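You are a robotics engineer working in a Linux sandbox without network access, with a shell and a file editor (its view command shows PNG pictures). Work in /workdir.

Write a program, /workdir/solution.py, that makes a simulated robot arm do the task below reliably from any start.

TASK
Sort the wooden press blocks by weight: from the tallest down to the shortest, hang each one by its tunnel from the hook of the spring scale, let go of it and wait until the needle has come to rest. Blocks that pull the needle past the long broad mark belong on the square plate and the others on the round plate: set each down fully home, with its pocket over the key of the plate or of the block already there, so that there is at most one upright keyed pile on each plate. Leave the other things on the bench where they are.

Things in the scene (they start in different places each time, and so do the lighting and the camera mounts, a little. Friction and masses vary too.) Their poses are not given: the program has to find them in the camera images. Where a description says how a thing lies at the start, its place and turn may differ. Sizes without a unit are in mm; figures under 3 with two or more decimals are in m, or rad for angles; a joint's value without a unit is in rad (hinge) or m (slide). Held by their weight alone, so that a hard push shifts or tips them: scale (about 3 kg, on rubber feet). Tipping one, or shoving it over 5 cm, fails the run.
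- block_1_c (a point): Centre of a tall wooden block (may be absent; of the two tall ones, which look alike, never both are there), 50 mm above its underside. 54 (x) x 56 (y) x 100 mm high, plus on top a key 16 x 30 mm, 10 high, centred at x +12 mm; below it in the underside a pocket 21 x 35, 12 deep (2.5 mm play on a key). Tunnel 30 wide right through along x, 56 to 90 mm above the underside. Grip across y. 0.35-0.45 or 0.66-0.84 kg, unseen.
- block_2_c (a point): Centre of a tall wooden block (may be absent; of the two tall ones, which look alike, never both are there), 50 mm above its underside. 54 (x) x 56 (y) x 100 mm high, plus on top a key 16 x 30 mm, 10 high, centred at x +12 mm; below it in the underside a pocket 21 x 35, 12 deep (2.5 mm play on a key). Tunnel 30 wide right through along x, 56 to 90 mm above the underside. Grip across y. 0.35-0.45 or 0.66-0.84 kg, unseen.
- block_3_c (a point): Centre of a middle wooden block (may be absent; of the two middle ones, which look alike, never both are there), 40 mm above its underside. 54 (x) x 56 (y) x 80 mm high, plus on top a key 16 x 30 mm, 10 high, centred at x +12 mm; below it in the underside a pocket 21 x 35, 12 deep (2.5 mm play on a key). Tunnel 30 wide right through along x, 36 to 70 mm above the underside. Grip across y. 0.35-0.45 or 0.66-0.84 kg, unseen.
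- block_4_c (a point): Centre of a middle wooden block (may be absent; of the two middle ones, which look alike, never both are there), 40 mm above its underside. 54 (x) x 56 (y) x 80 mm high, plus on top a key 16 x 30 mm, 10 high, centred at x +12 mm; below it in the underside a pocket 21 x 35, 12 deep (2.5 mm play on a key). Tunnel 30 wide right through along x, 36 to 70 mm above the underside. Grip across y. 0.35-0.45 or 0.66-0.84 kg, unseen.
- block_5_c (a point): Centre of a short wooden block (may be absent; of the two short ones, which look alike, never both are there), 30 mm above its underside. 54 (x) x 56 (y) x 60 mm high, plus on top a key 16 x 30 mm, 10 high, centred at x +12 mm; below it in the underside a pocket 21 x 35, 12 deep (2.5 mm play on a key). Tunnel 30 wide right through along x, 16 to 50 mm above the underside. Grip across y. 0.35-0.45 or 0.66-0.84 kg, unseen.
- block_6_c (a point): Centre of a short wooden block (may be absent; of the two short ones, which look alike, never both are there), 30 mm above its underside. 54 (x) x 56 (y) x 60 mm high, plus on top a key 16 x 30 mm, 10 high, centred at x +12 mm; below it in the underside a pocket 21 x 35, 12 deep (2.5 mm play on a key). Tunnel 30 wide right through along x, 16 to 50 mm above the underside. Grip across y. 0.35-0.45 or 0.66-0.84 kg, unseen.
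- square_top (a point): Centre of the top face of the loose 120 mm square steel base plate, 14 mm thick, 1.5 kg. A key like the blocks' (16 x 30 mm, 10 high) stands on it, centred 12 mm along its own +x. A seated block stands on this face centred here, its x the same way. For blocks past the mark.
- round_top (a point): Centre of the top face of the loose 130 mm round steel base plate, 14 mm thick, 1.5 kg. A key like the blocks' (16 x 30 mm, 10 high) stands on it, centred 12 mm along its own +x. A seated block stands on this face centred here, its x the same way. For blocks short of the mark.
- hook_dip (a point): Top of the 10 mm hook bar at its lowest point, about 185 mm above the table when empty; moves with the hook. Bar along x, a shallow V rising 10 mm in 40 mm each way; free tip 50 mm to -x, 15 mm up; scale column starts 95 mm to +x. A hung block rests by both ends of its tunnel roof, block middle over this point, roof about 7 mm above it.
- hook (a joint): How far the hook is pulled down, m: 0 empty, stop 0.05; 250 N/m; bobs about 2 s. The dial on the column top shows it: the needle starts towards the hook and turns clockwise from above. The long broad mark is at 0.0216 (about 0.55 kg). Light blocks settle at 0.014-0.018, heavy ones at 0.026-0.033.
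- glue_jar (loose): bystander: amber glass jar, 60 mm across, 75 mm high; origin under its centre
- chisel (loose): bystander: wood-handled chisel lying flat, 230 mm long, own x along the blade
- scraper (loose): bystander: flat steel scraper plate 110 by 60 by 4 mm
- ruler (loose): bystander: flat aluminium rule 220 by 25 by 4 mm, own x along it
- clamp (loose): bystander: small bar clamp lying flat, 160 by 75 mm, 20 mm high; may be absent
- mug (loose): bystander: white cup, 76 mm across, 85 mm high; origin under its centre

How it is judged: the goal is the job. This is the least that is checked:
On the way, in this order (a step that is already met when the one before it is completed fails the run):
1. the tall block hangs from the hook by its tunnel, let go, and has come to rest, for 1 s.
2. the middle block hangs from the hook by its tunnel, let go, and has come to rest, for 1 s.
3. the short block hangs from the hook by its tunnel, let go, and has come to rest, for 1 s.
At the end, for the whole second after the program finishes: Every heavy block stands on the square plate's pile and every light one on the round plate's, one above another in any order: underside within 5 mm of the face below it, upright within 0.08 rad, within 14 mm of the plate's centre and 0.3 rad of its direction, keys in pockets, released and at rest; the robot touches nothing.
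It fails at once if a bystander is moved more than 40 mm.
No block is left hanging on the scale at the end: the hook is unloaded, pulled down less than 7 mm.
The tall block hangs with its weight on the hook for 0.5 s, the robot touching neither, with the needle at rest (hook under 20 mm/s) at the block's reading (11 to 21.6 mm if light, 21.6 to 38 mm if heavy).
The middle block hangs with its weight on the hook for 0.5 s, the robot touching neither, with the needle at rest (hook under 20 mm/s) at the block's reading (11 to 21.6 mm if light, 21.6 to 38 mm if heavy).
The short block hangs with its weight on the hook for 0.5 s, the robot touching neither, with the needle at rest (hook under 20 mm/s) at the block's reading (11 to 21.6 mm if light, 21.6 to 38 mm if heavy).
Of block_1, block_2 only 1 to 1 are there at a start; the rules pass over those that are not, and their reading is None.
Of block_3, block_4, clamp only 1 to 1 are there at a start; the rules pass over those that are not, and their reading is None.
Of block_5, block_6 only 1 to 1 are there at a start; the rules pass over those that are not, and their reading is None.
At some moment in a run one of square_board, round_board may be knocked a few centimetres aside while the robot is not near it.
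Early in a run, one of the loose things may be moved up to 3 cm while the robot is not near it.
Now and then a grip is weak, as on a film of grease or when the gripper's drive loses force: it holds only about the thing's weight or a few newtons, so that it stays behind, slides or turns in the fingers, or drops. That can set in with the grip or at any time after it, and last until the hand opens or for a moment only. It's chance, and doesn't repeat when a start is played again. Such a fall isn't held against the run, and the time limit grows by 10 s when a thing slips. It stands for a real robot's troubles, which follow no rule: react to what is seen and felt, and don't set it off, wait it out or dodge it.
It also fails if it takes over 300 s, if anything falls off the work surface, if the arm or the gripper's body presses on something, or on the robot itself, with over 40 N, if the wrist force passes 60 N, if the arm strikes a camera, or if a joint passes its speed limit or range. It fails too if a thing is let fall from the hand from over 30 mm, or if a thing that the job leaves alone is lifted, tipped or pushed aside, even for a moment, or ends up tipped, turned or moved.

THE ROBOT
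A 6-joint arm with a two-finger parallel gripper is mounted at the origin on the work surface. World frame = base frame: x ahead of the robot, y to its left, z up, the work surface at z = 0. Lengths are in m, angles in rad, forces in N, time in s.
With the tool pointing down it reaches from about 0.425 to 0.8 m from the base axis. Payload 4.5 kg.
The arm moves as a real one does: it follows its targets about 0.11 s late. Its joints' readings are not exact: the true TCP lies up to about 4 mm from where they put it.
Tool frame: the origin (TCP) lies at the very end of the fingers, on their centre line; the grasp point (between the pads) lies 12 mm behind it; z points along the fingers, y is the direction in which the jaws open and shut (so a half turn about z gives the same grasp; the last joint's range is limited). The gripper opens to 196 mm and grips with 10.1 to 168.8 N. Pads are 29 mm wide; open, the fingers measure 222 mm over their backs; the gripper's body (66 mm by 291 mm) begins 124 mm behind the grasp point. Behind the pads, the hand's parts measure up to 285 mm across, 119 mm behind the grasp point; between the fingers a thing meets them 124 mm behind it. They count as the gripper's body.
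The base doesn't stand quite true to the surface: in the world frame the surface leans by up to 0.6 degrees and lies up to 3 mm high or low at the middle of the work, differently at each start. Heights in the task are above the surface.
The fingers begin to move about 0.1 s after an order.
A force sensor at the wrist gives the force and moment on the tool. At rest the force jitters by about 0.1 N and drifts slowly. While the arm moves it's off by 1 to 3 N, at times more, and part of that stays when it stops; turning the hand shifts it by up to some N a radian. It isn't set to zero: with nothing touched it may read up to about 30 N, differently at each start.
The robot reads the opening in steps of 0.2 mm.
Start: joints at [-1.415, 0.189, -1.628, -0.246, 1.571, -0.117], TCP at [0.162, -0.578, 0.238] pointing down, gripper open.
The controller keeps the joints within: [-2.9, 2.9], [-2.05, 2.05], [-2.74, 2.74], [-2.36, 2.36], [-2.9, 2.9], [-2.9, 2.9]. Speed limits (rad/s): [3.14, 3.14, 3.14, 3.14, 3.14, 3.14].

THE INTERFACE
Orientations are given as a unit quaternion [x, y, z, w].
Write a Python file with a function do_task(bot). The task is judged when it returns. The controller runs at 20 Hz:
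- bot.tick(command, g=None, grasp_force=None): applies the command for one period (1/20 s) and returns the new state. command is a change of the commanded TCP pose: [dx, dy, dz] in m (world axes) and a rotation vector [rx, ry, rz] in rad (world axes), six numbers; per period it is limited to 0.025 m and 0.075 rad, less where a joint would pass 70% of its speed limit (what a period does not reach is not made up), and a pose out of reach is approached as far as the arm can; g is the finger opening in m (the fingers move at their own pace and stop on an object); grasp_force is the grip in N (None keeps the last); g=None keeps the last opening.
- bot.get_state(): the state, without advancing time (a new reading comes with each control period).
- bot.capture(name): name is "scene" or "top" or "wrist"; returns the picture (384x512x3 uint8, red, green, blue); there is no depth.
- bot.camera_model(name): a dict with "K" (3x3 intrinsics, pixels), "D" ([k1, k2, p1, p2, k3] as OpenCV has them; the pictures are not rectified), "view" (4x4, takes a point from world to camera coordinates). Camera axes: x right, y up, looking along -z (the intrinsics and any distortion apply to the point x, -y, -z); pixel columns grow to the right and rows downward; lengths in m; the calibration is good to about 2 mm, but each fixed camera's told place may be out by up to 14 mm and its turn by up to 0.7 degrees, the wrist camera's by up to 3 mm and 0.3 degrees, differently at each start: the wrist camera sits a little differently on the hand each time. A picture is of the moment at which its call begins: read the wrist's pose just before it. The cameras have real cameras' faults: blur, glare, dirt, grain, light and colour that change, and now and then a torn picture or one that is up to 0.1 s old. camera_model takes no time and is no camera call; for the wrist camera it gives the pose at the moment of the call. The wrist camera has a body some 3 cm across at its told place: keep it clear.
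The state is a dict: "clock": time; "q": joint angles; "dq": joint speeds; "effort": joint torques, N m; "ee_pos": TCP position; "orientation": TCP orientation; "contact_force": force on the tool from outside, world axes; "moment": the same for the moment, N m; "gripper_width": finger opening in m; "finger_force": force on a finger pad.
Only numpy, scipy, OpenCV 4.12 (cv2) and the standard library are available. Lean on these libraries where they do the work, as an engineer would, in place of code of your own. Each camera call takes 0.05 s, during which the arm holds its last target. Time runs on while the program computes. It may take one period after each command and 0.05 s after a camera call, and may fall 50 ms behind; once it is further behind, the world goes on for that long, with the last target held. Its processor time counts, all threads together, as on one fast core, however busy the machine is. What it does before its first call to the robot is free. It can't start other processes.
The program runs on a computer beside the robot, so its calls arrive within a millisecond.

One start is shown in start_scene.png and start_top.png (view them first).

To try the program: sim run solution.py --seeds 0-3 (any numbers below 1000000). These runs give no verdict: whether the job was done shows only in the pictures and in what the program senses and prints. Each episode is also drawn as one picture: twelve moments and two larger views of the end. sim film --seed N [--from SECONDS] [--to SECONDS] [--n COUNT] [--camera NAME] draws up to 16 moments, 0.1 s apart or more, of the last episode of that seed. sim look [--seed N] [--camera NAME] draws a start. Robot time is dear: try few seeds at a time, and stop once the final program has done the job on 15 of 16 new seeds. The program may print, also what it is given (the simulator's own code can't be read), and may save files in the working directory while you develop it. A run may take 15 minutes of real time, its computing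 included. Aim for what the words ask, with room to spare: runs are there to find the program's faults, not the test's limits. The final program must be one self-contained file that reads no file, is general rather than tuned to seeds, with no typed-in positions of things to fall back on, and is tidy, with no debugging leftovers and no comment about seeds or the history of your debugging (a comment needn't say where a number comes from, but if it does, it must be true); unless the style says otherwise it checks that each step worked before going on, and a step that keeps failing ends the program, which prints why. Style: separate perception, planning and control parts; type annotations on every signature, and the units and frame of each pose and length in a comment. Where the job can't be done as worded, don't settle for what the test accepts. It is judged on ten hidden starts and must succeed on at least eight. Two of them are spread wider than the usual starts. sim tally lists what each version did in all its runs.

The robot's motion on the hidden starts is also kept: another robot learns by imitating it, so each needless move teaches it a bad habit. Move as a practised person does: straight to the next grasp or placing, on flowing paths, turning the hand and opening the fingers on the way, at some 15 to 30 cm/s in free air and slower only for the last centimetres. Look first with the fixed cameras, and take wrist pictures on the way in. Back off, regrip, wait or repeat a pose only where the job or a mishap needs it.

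View /workdir/start_scene.png

View /workdir/start_top.png

```bash
cd /workdir; ls -la; sim --help; sim run --help; sim look --help; sim film --help; nproc; python3 -V; python3 -c "import matplotlib, PIL"
```

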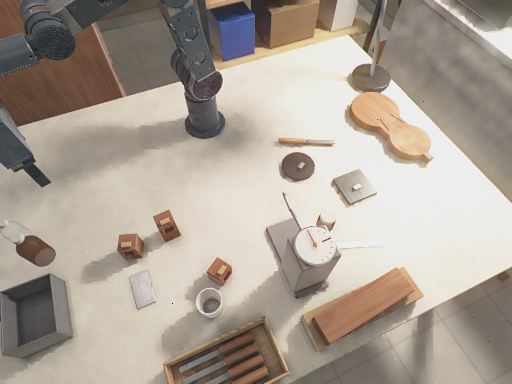

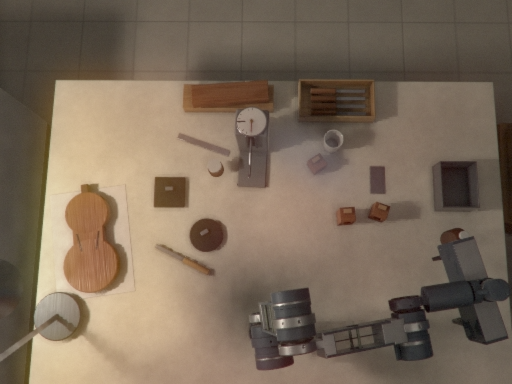

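```text
total 504
drwxr-xr-x  3 agent agent   4096 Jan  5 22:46 .
drwxr-xr-x 23 root  root    4096 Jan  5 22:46 ..
drwxr-xr-x  2 agent agent   4096 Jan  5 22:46 pics
-rw-r--r--  1 agent agent 263096 Jan  1  1970 start_scene.png
-rw-r--r--  1 agent agent 235425 Jan  1  1970 start_top.png
usage: sim [-h] {run,look,film,tally} ...

positional arguments:
  {run,look,film,tally}

options:
  -h, --help            show this help message and exit
usage: sim run [-h] [--seeds SEEDS] [--film] program

positional arguments:
  program

options:
  -h, --help     show this help message and exit
  --seeds SEEDS
  --film
usage: sim look [-h] [--seed SEED] [--camera CAMERA]

options:
  -h, --help       show this help message and exit
  --seed SEED
  --camera CAMERA
usage: sim film [-h] [--seed SEED] [--from START] [--to STOP] [--n N]
                [--camera CAMERA]

options:
  -h, --help       show this help message and exit
  --seed SEED
  --from START
  --to STOP
  --n N
  --camera CAMERA
4
Python 3.13.15
Traceback (most recent call last):
  File "<string>", line 1, in <module>
    import matplotlib, PIL
ModuleNotFoundError: No module named 'matplotlib'
```

```bash
cd /workdir; ls pics; mkdir -p dev data; cat > dev/probe0.py <<'E'
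import numpy as np, cv2, pickle, time, os
def do_task(bot):
    np.set_printoptions(precision=4,suppress=True,linewidth=150)
    s=bot.get_state(); print(s)
    d={'s':s}
    for n in ['scene','top','wrist']:
        m=bot.camera_model(n); print(n,m); print(np.linalg.inv(m['view']))
        d[n]=(m,[bot.capture(n) for i in range(3)])
    k=len(os.listdir('/workdir/data'))
    pickle.dump(d,open('/workdir/data/p0_%d_%d.pkl'%(k,os.getpid()),'wb'))
    print(k, os.getcwd(), bot.get_state()['clock'])
E
time sim run dev/probe0.py --seeds 0; ls pics data; sim look --seed 1; sim tally
```

```text
seed 0: ran (1.75 s)
  peaks (forces smoothed over 0.04 s; joint_speed as a share of its limit): {'wrist_N': 0.03, 'joint_speed': 0.0}
  printed:
    {'clock': 0.0, 'q': array([-1.415 ,  0.1893, -1.6287, -0.2456,  1.5708, -0.1171]), 'dq': array([ 0.0013, -0.0007, -0.0027, -0.0007, -0.0022,  0.0001]), 'effort': array([ -0.0134, -37.1003,  29.2699,  -8.2618,  -0.0066,   0.0241]), 'ee_pos': array([ 0.1616, -0.5774,  0.2377]), 'orientation': array([ 0.7967, -0.6044, -0.0006, -0.0006]), 'contact_force': array([  5.451 ,  10.389 , -17.3959]), 'moment': array([ 0.3514, -0.0184,  0.0999]), 'finger_force': 0.0, 'gripper_width': 0.19655199999999998}
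    scene {'K': array([[330.4693,   0.    , 255.5   ],
           [  0.    , 330.4693, 191.5   ],
           [  0.    ,   0.    ,   1.    ]]), 'D': array([-0.,  0.,  0.,  0.,  0.]), 'view': array([[ 0.3802,  0.9248,  0.0116, -0.1914],
           [-0.8087,  0.3263,  0.4894,  0.3099],
           [ 0.4489, -0.1955,  0.872 , -1.4156],
           [ 0.    ,  0.    ,  0.    ,  1.    ]])}
    [[ 0.3802 -0.8087  0.4489  0.9588]
     [ 0.9248  0.3263 -0.1955 -0.2008]
     [ 0.0116  0.4894  0.872   1.0849]
     [ 0.      0.      0.      1.    ]]
    top {'K': array([[482.7733,   0.    , 269.9   ],
           [  0.    , 482.7733, 203.5533],
           [  0.    ,   0.    ,   1.    ]]), 'D': array([-0.0103,  0.    ,  0.    ,  0.    ,  0.    ]), 'view': array([[-0.013 , -0.9999, -0.0058,  0.0028],
           [ 0.984 , -0.0138,  0.1776, -0.5037],
           [-0.1776, -0.0034,  0.9841, -1.8022],
           [ 0.    ,  0.    ,  0.    ,  1.    ]])}
    [[-0.013   0.984  -0.1776  0.1755]
     [-0.9999 -0.0138 -0.0034 -0.0103]
     [-0.0058  0.1776  0.9841  1.863 ]
     [ 0.      0.      0.      1.    ]]
    wrist {'K': array([[314.888,   0.   , 256.436],
           [  0.   , 314.048, 188.172],
           [  0.   ,   0.   ,   1.   ]]), 'D': array([-0.0514,  0.0533, -0.0005,  0.0001, -0.0171]), 'view': array([[-0.963 , -0.2696, -0.0006,  0.0247],
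           [ 0.2629, -0.9385, -0.2238, -0.555 ],
           [ 0.0597, -0.2157,  0.9746, -0.6234],
           [ 0.    ,  0.    ,  0.    ,  1.    ]])}
    [[-0.963   0.2629  0.0597  0.207 ]
     [-0.2696 -0.9385 -0.2157 -0.6487]
     [-0.0006 -0.2238  0.9746  0.4834]
     [ 0.      0.      0.      1.    ]]
    0 /workdir 0.45
1 run
data:
p0_0_868.pkl

pics:
picture: /workdir/pics/look_1.png
version 1, dev/probe0.py: 1 runs, on seeds 0; peak wrist force 0 N, highest fall 0 mm, largest shift of a thing to be left alone 0 mm
The program as it stands hasn't run.

real	0m6.271s
user	0m0.036s
sys	0m0.011s
```

View /workdir/pics/look_1.png

```bash
cd /workdir; cat > dev/probe0.py <<'E'
import numpy as np, cv2, pickle, time, os
def do_task(bot):
    s=bot.get_state()
    d={'s':s}
    for n in ['scene','top','wrist']:
        m=bot.camera_model(n)
        d[n]=(m,[bot.capture(n) for i in range(3)])
    k=open('/workdir/dev/seed').read().strip()
    pickle.dump(d,open('/workdir/data/p0_%s.pkl'%k,'wb'))
E
rm data/*; for i in $(seq 0 23); do echo $i > dev/seed; sim run dev/probe0.py --seeds $i >/dev/null; done; ls data
cat > dev/mont.py <<'E'
import pickle,cv2,numpy as np,sys
for cam in ['top','scene']:
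  for a in (0,12):
    ims=[pickle.load(open(f'data/p0_{i}.pkl','rb'))[cam][1][0][...,::-1] for i in range(a,a+12)]
    cv2.imwrite(f'pics/m_{cam}{a}.png',np.vstack([np.hstack(ims[r*3:r*3+3]) for r in range(4)]))
E
python3 dev/mont.py
```

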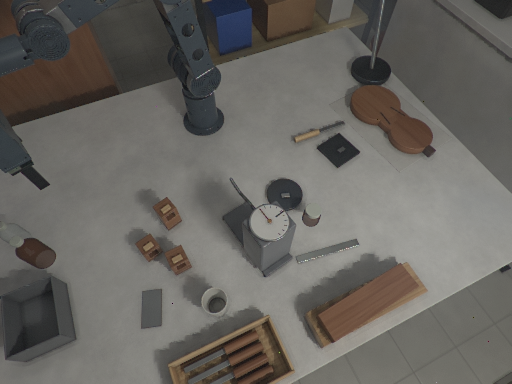

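```text
p0_0.pkl
p0_1.pkl
p0_10.pkl
p0_11.pkl
p0_12.pkl
p0_13.pkl
p0_14.pkl
p0_15.pkl
p0_16.pkl
p0_17.pkl
p0_18.pkl
p0_19.pkl
p0_2.pkl
p0_20.pkl
p0_21.pkl
p0_22.pkl
p0_23.pkl
p0_3.pkl
p0_4.pkl
p0_5.pkl
p0_6.pkl
p0_7.pkl
p0_8.pkl
p0_9.pkl
```

View /workdir/pics/m_top0.png

View /workdir/pics/m_scene0.png

View /workdir/pics/m_top12.png

View /workdir/pics/m_scene12.png

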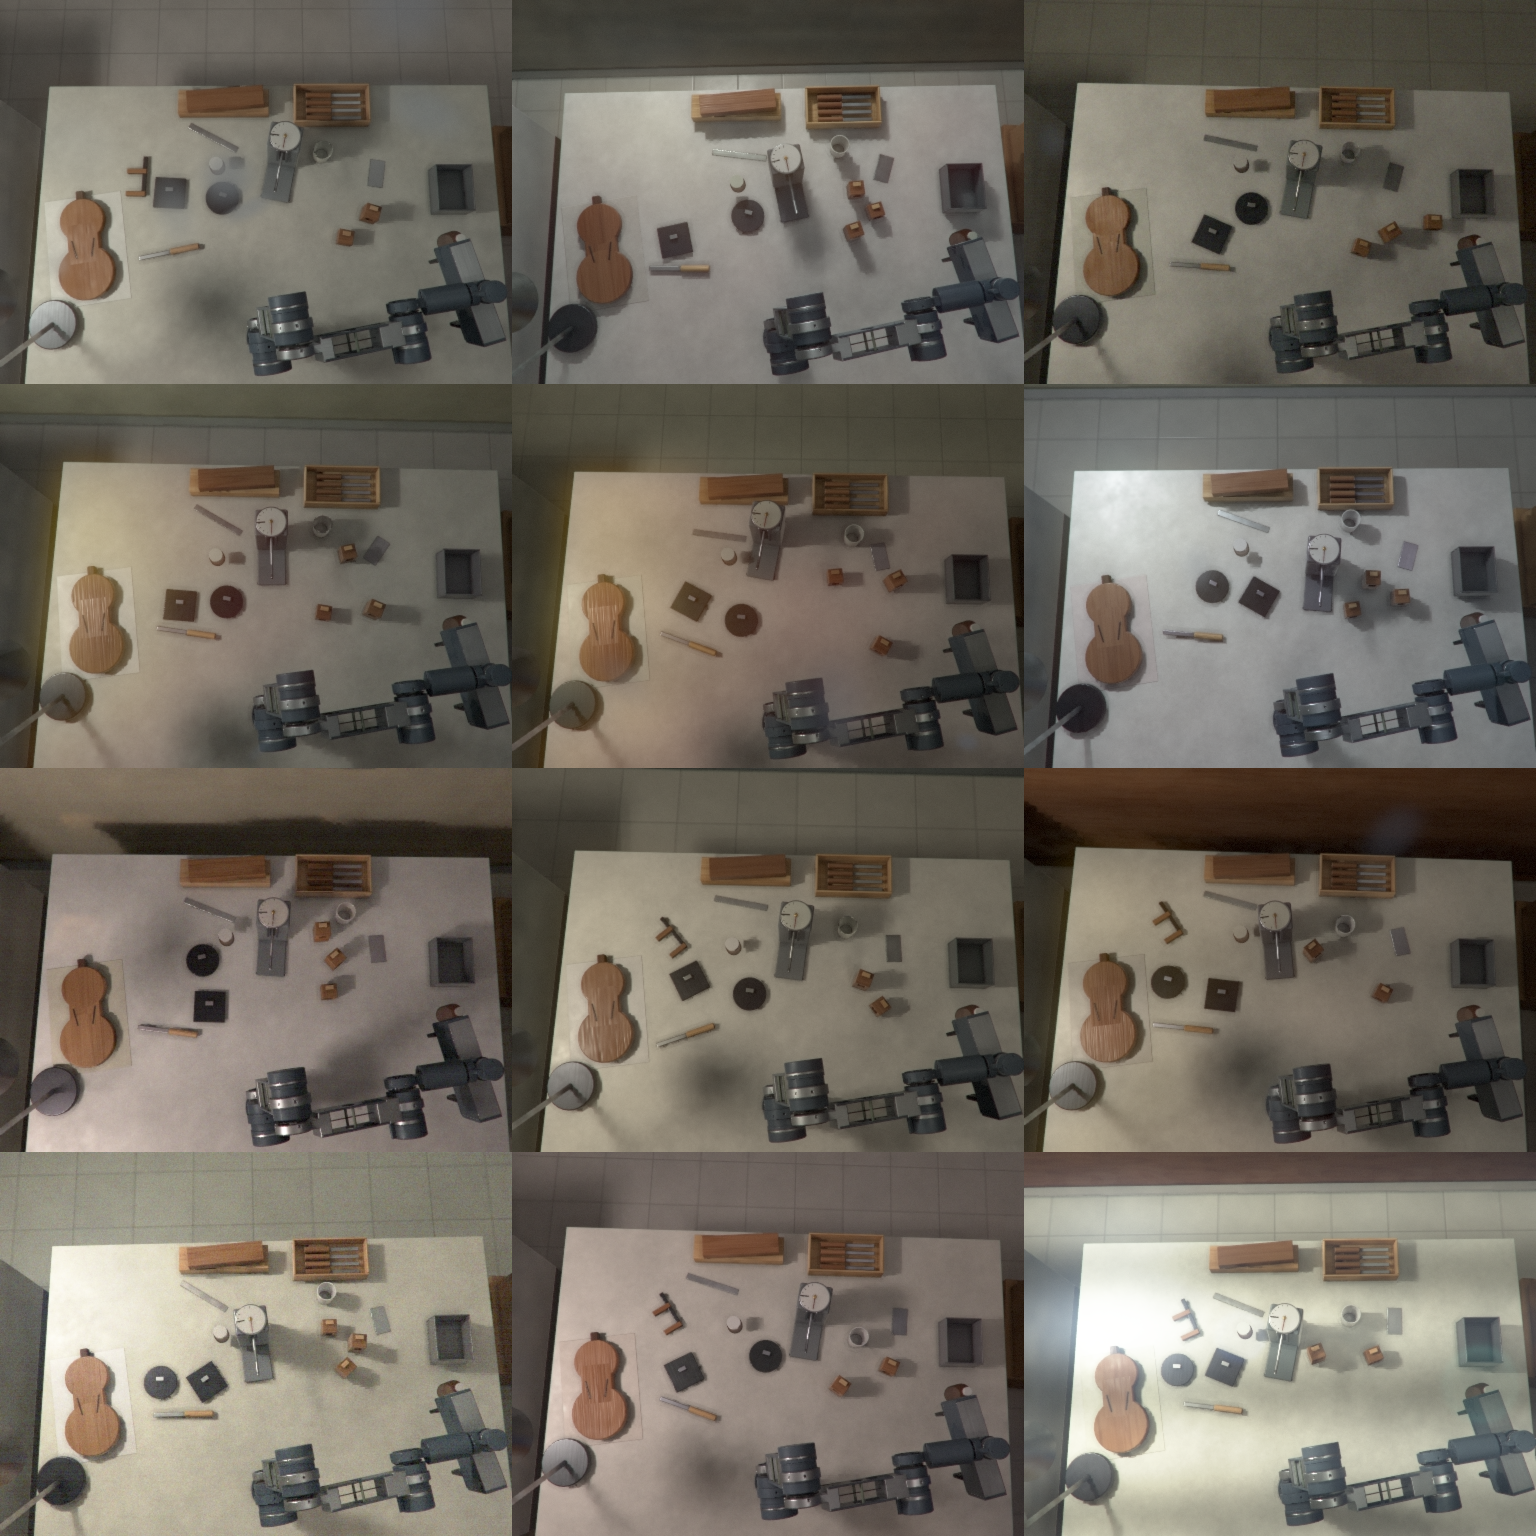

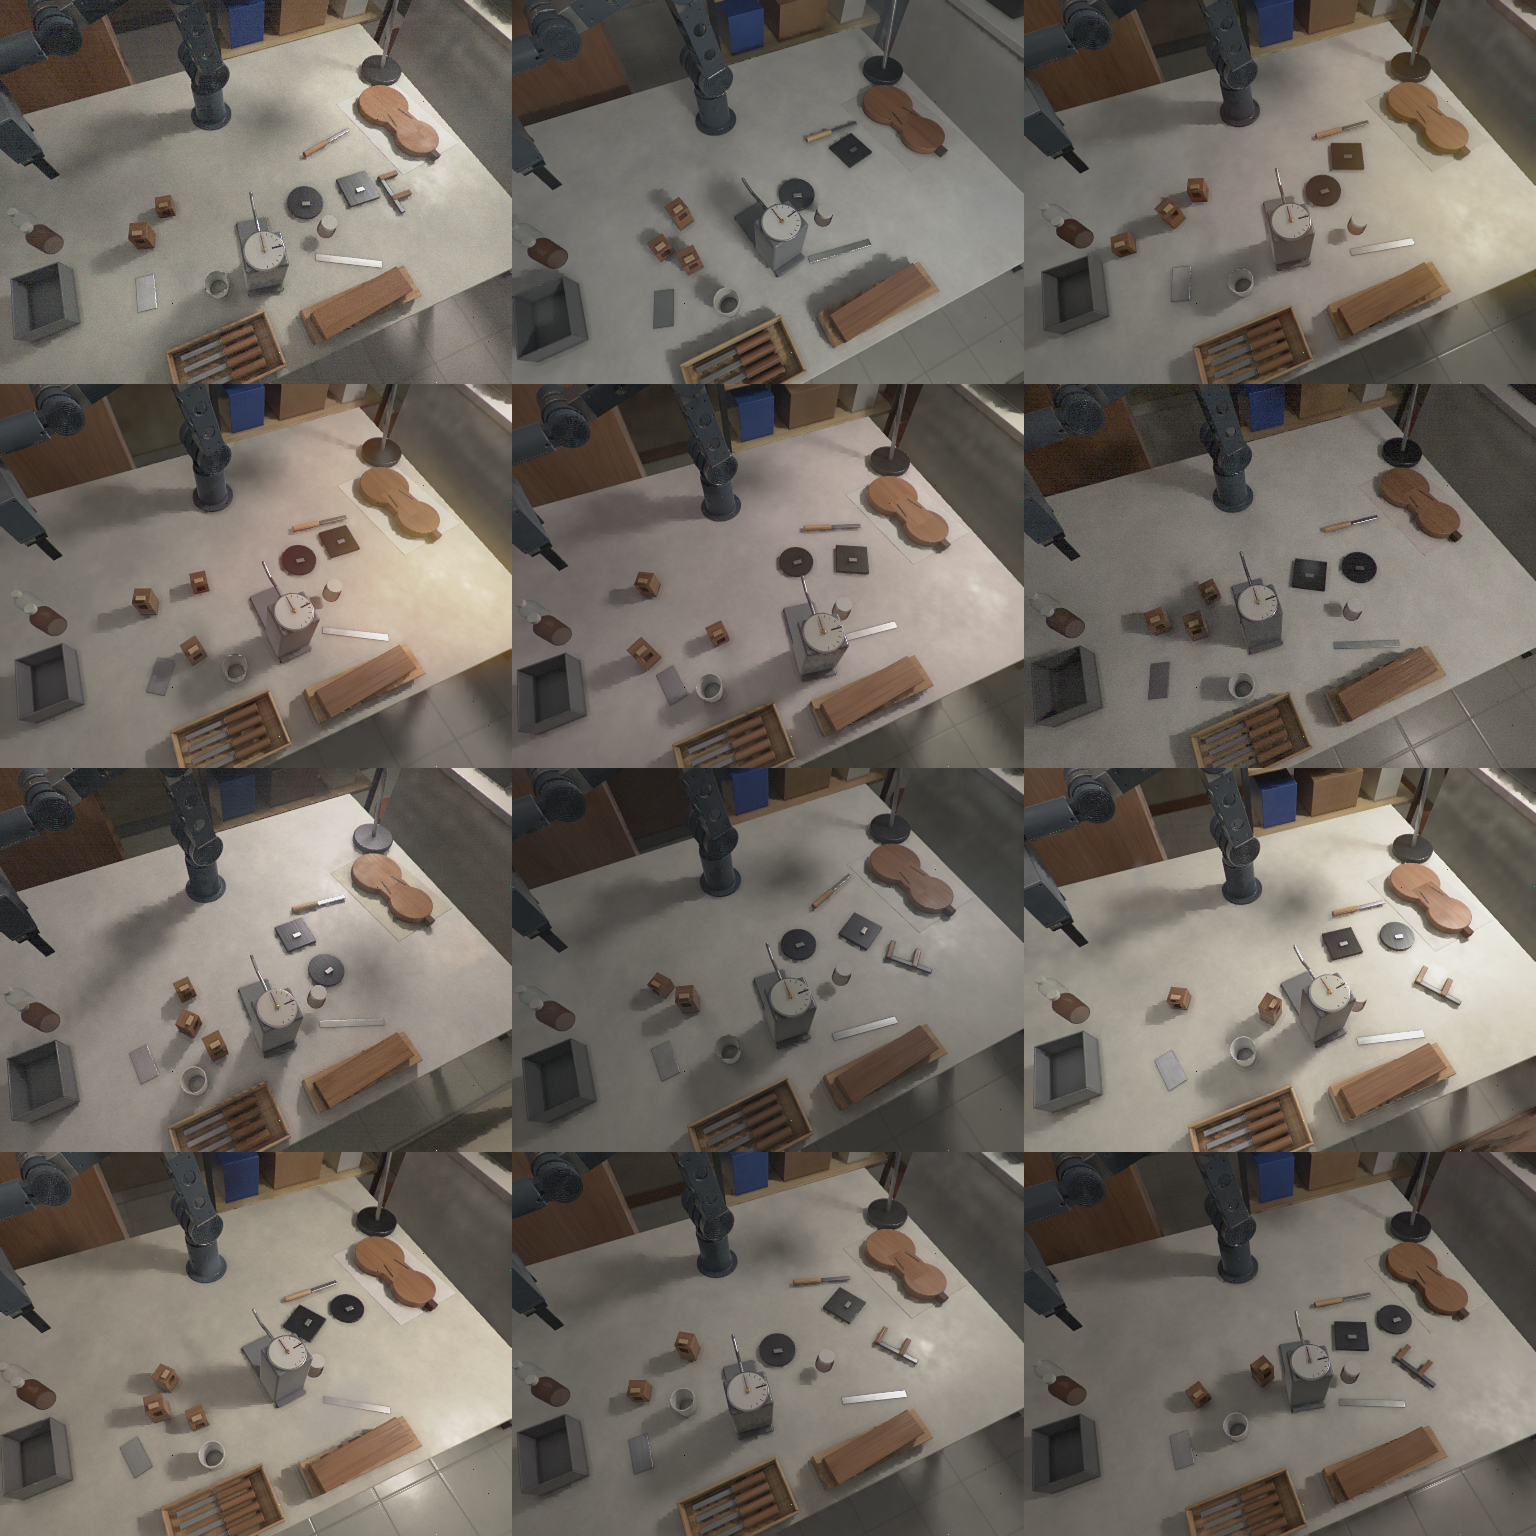

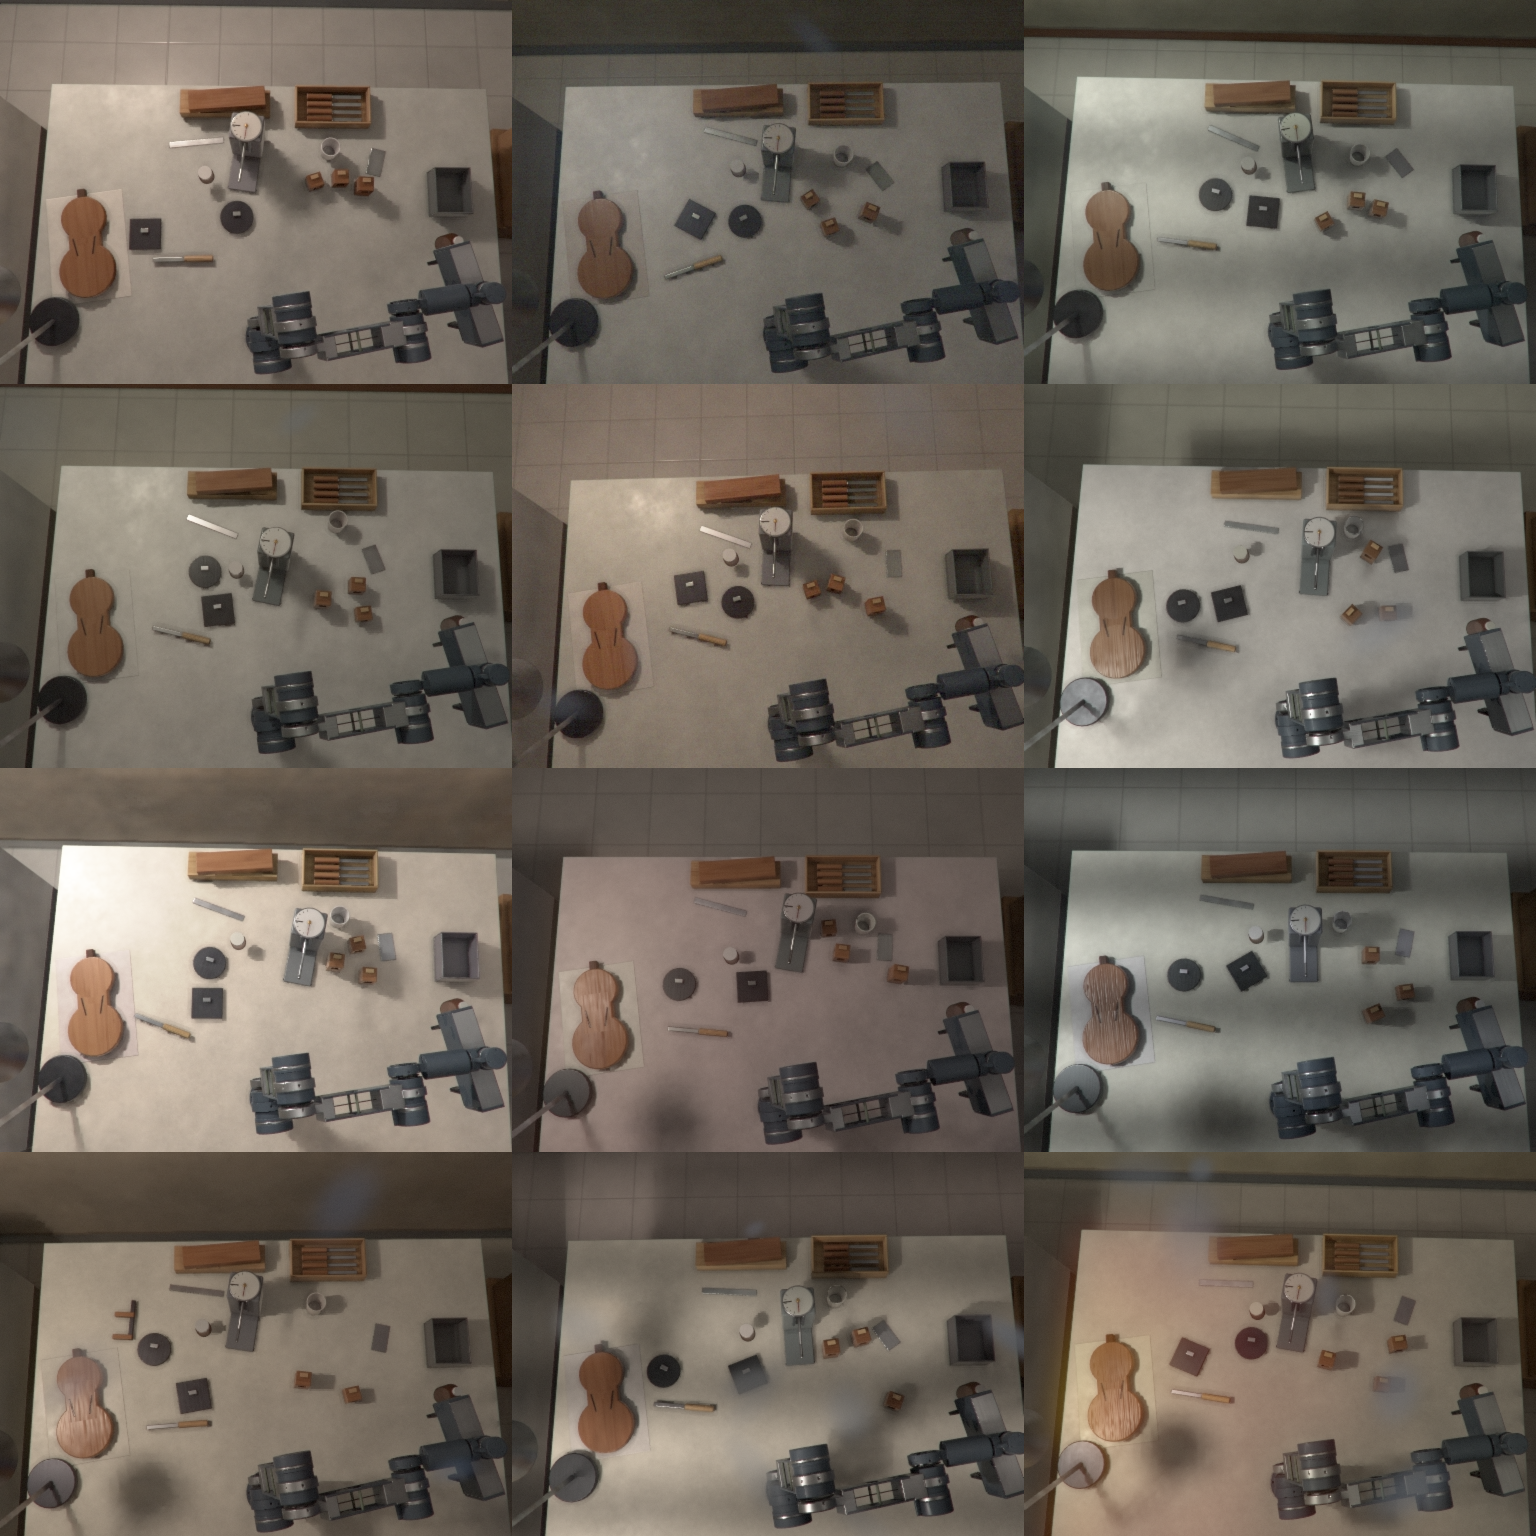

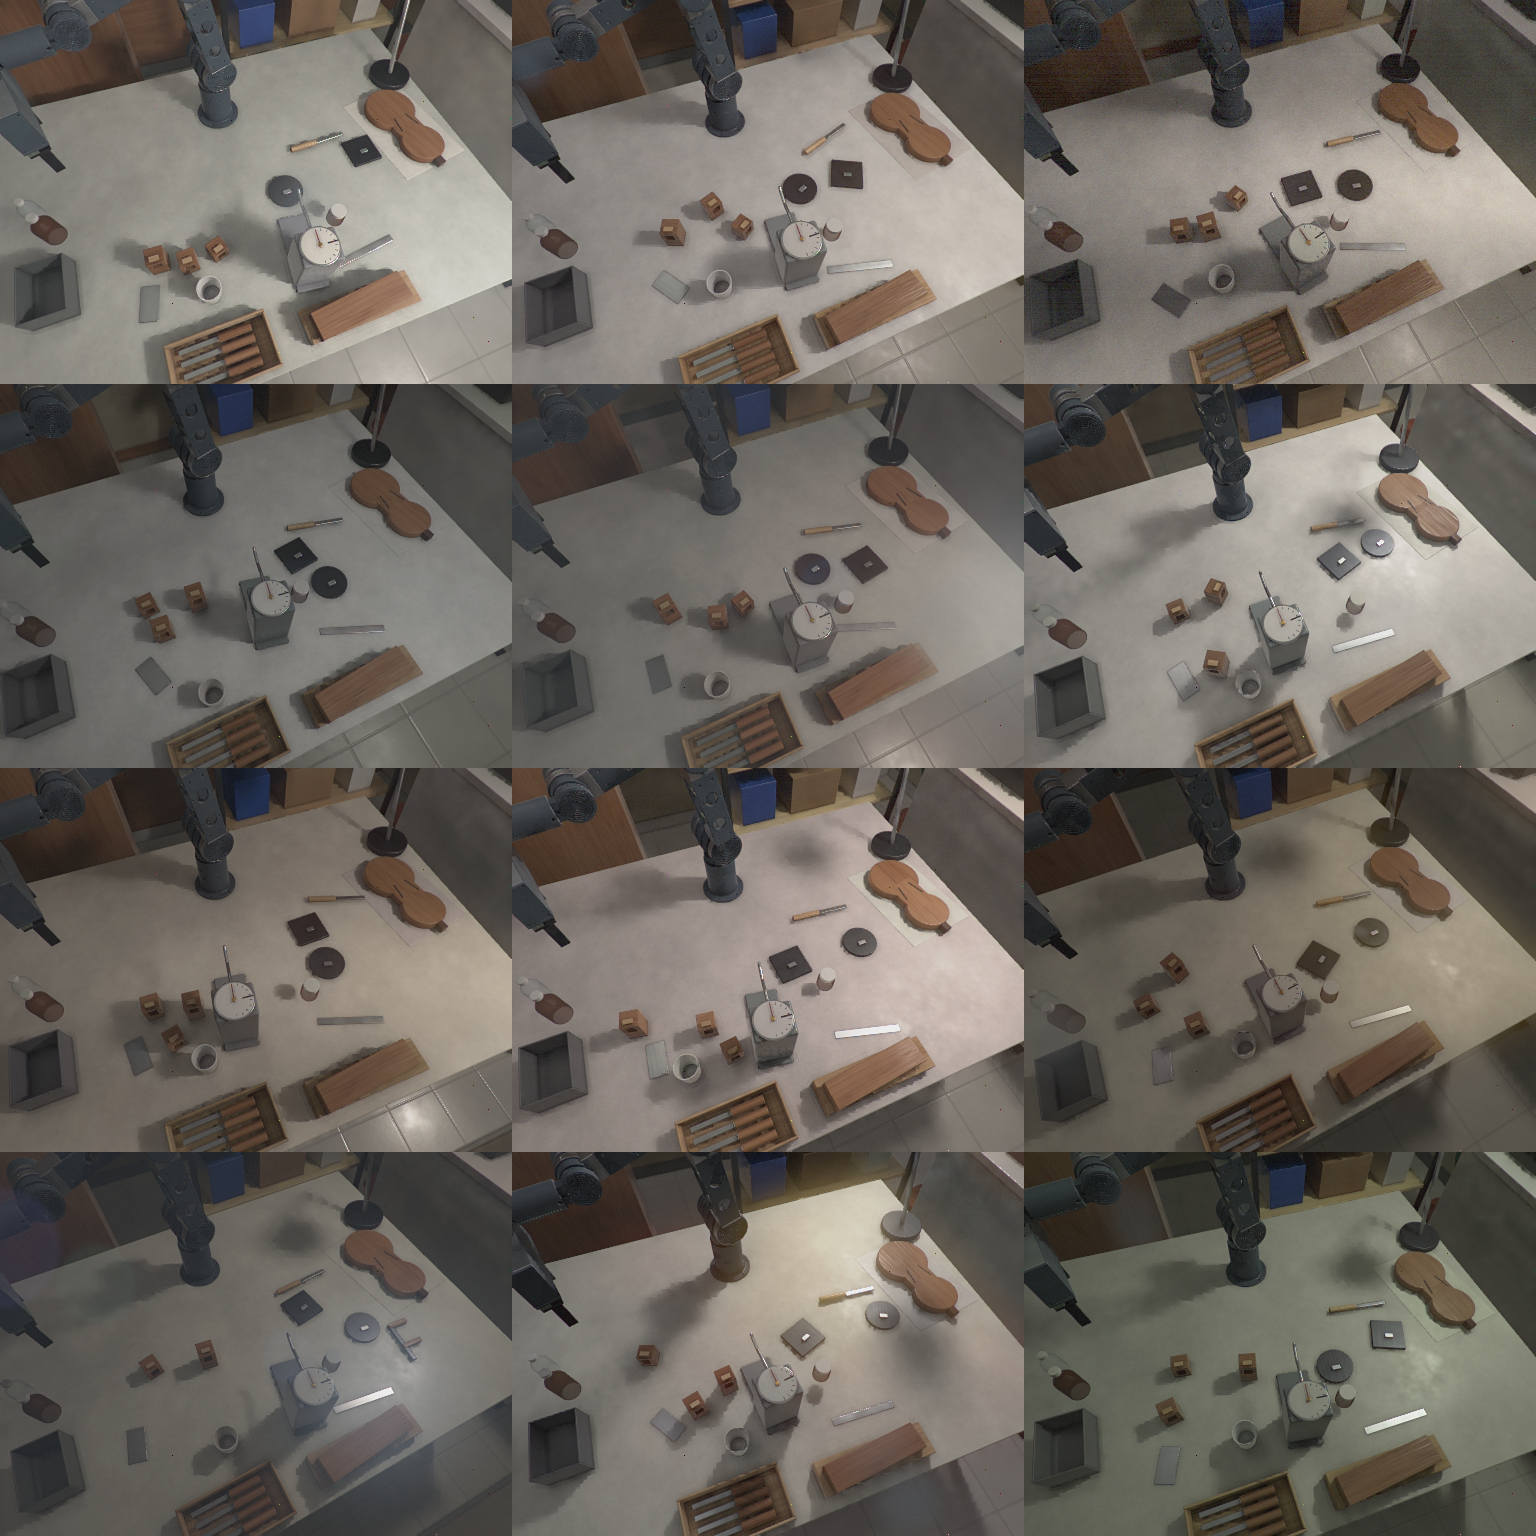

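```bash
cd /workdir; cat > dev/probe1.py <<'E'
import numpy as np, cv2, pickle
from scipy.spatial.transform import Rotation as R
def ori(yaw,pitch=0,roll=0): return R.from_euler('z',yaw)*R.from_euler('y',pitch)*R.from_euler('x',np.pi+roll)
def do_task(bot):
    s=bot.get_state(); P=s['ee_pos'].copy(); Q=R.from_quat(s['orientation']); log=[]; shots=[]
    def shot(n):
        s=bot.get_state(); m=bot.camera_model(n); shots.append((n,s,m,bot.capture(n)))
    def go(p,q,g=None):
        nonlocal P,Q
        p=np.array(p,float); rv=(q*Q.inv()).as_rotvec(); d=p-P
        n=int(max(np.linalg.norm(d)/0.01,np.linalg.norm(rv)/0.035,8))
        u=np.linspace(0,1,n+1); u=u*u*(3-2*u)
        for a,b in zip(np.diff(u),u[1:]): log.append((P+d*b,bot.tick(np.r_[d*a,rv*a],g)))
        for i in range(8): log.append((p,bot.tick(np.zeros(6))))
        P,Q=p,q; s=log[-1][1]; print(np.round(s['ee_pos']-p,4),np.round(s['q'],3),np.round(s['contact_force'],2),s['gripper_width'])
        shot('wrist'); shot('scene')
    shot('top');shot('scene')
    go([.42,-.3,.25],ori(0),.1)
    go([.45,-.2,.36],ori(0,-.3,.5))
    go([.45,-.03,.36],ori(0,-.4))
    go([.42,-.03,.2],ori(0,-.8))
    go([.5,-.03,.36],ori(0))
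    go([.62,-.03,.38],ori(0),.056)
    go([.72,-.03,.38],ori(0),.0)
    go([.6,.25,.3],ori(0,0,-.7),.196)
    go([.55,.25,.25],ori(0),.1)
    go([.55,.2,.12],ori(0))
    pickle.dump((log,shots),open('/workdir/data/p1.pkl','wb'))
E
sim run dev/probe1.py --seeds 0
python3 -c "
import pickle,cv2,numpy as np
log,sh=pickle.load(open('data/p1.pkl','rb'))
ims=[s[3][...,::-1] for s in sh if s[0]=='wrist']+[sh[9][3][...,::-1],sh[21][3][...,::-1]]
cv2.imwrite('pics/a.png',np.vstack([np.hstack(ims[r*3:r*3+3]) for r in range(4)]))"
```

View /workdir/pics/a.png

```text
seed 0: ran (16.05 s)
  peaks (forces smoothed over 0.04 s; joint_speed as a share of its limit): {'wrist_N': 5.79, 'joint_speed': 0.7}
  printed:
    [-0.     -0.0006  0.0008] [-0.758 -0.043 -1.841 -0.229  1.572 -0.757] [  2.65   9.36 -17.95] 0.10001399999999999
    [ 0.0001 -0.0003  0.0007] [-0.903 -0.055 -1.481  0.396  2.096 -1.048] [  2.45   9.29 -17.8 ] 0.10001399999999999
    [ 0.0001 -0.0007  0.0006] [-0.31  -0.559 -2.17  -0.424  1.69  -0.286] [  3.11   9.13 -18.43] 0.10001399999999999
    [ 0.0306 -0.0152  0.0866] [-0.487 -0.519 -2.741 -1.273  1.894 -0.391] [  3.36   9.42 -18.99] 0.10001399999999999
    [ 0.028  -0.0155  0.0808] [-0.222  0.137 -0.962  0.555  1.576 -0.221] [  3.12   9.68 -17.37] 0.10001399999999999
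    [ 0.0138 -0.0159  0.0794] [-0.186  0.683 -0.006  0.964  1.578 -0.186] [  2.7    9.11 -17.14] 0.055931999999999996
    [-0.0193 -0.013   0.0431] [-0.167  0.786  0.     0.818  1.583 -0.166] [  2.87   8.99 -17.25] 0.000474
    [-0.0192 -0.013   0.0427] [0.541 1.072 0.377 1.302 1.02  0.676] [  3.29   8.74 -18.26] 0.196078
    [-0.0192 -0.0128  0.0432] [0.286 1.46  1.499 1.634 1.596 0.286] [  2.4    9.32 -17.42] 0.10001399999999999
    [-0.0193 -0.0128  0.0432] [0.201 1.807 1.878 1.669 1.594 0.201] [  2.85   8.99 -17.38] 0.10001399999999999
seed 0 drawn, picture: /workdir/pics/film_26_0.png
1 run
```

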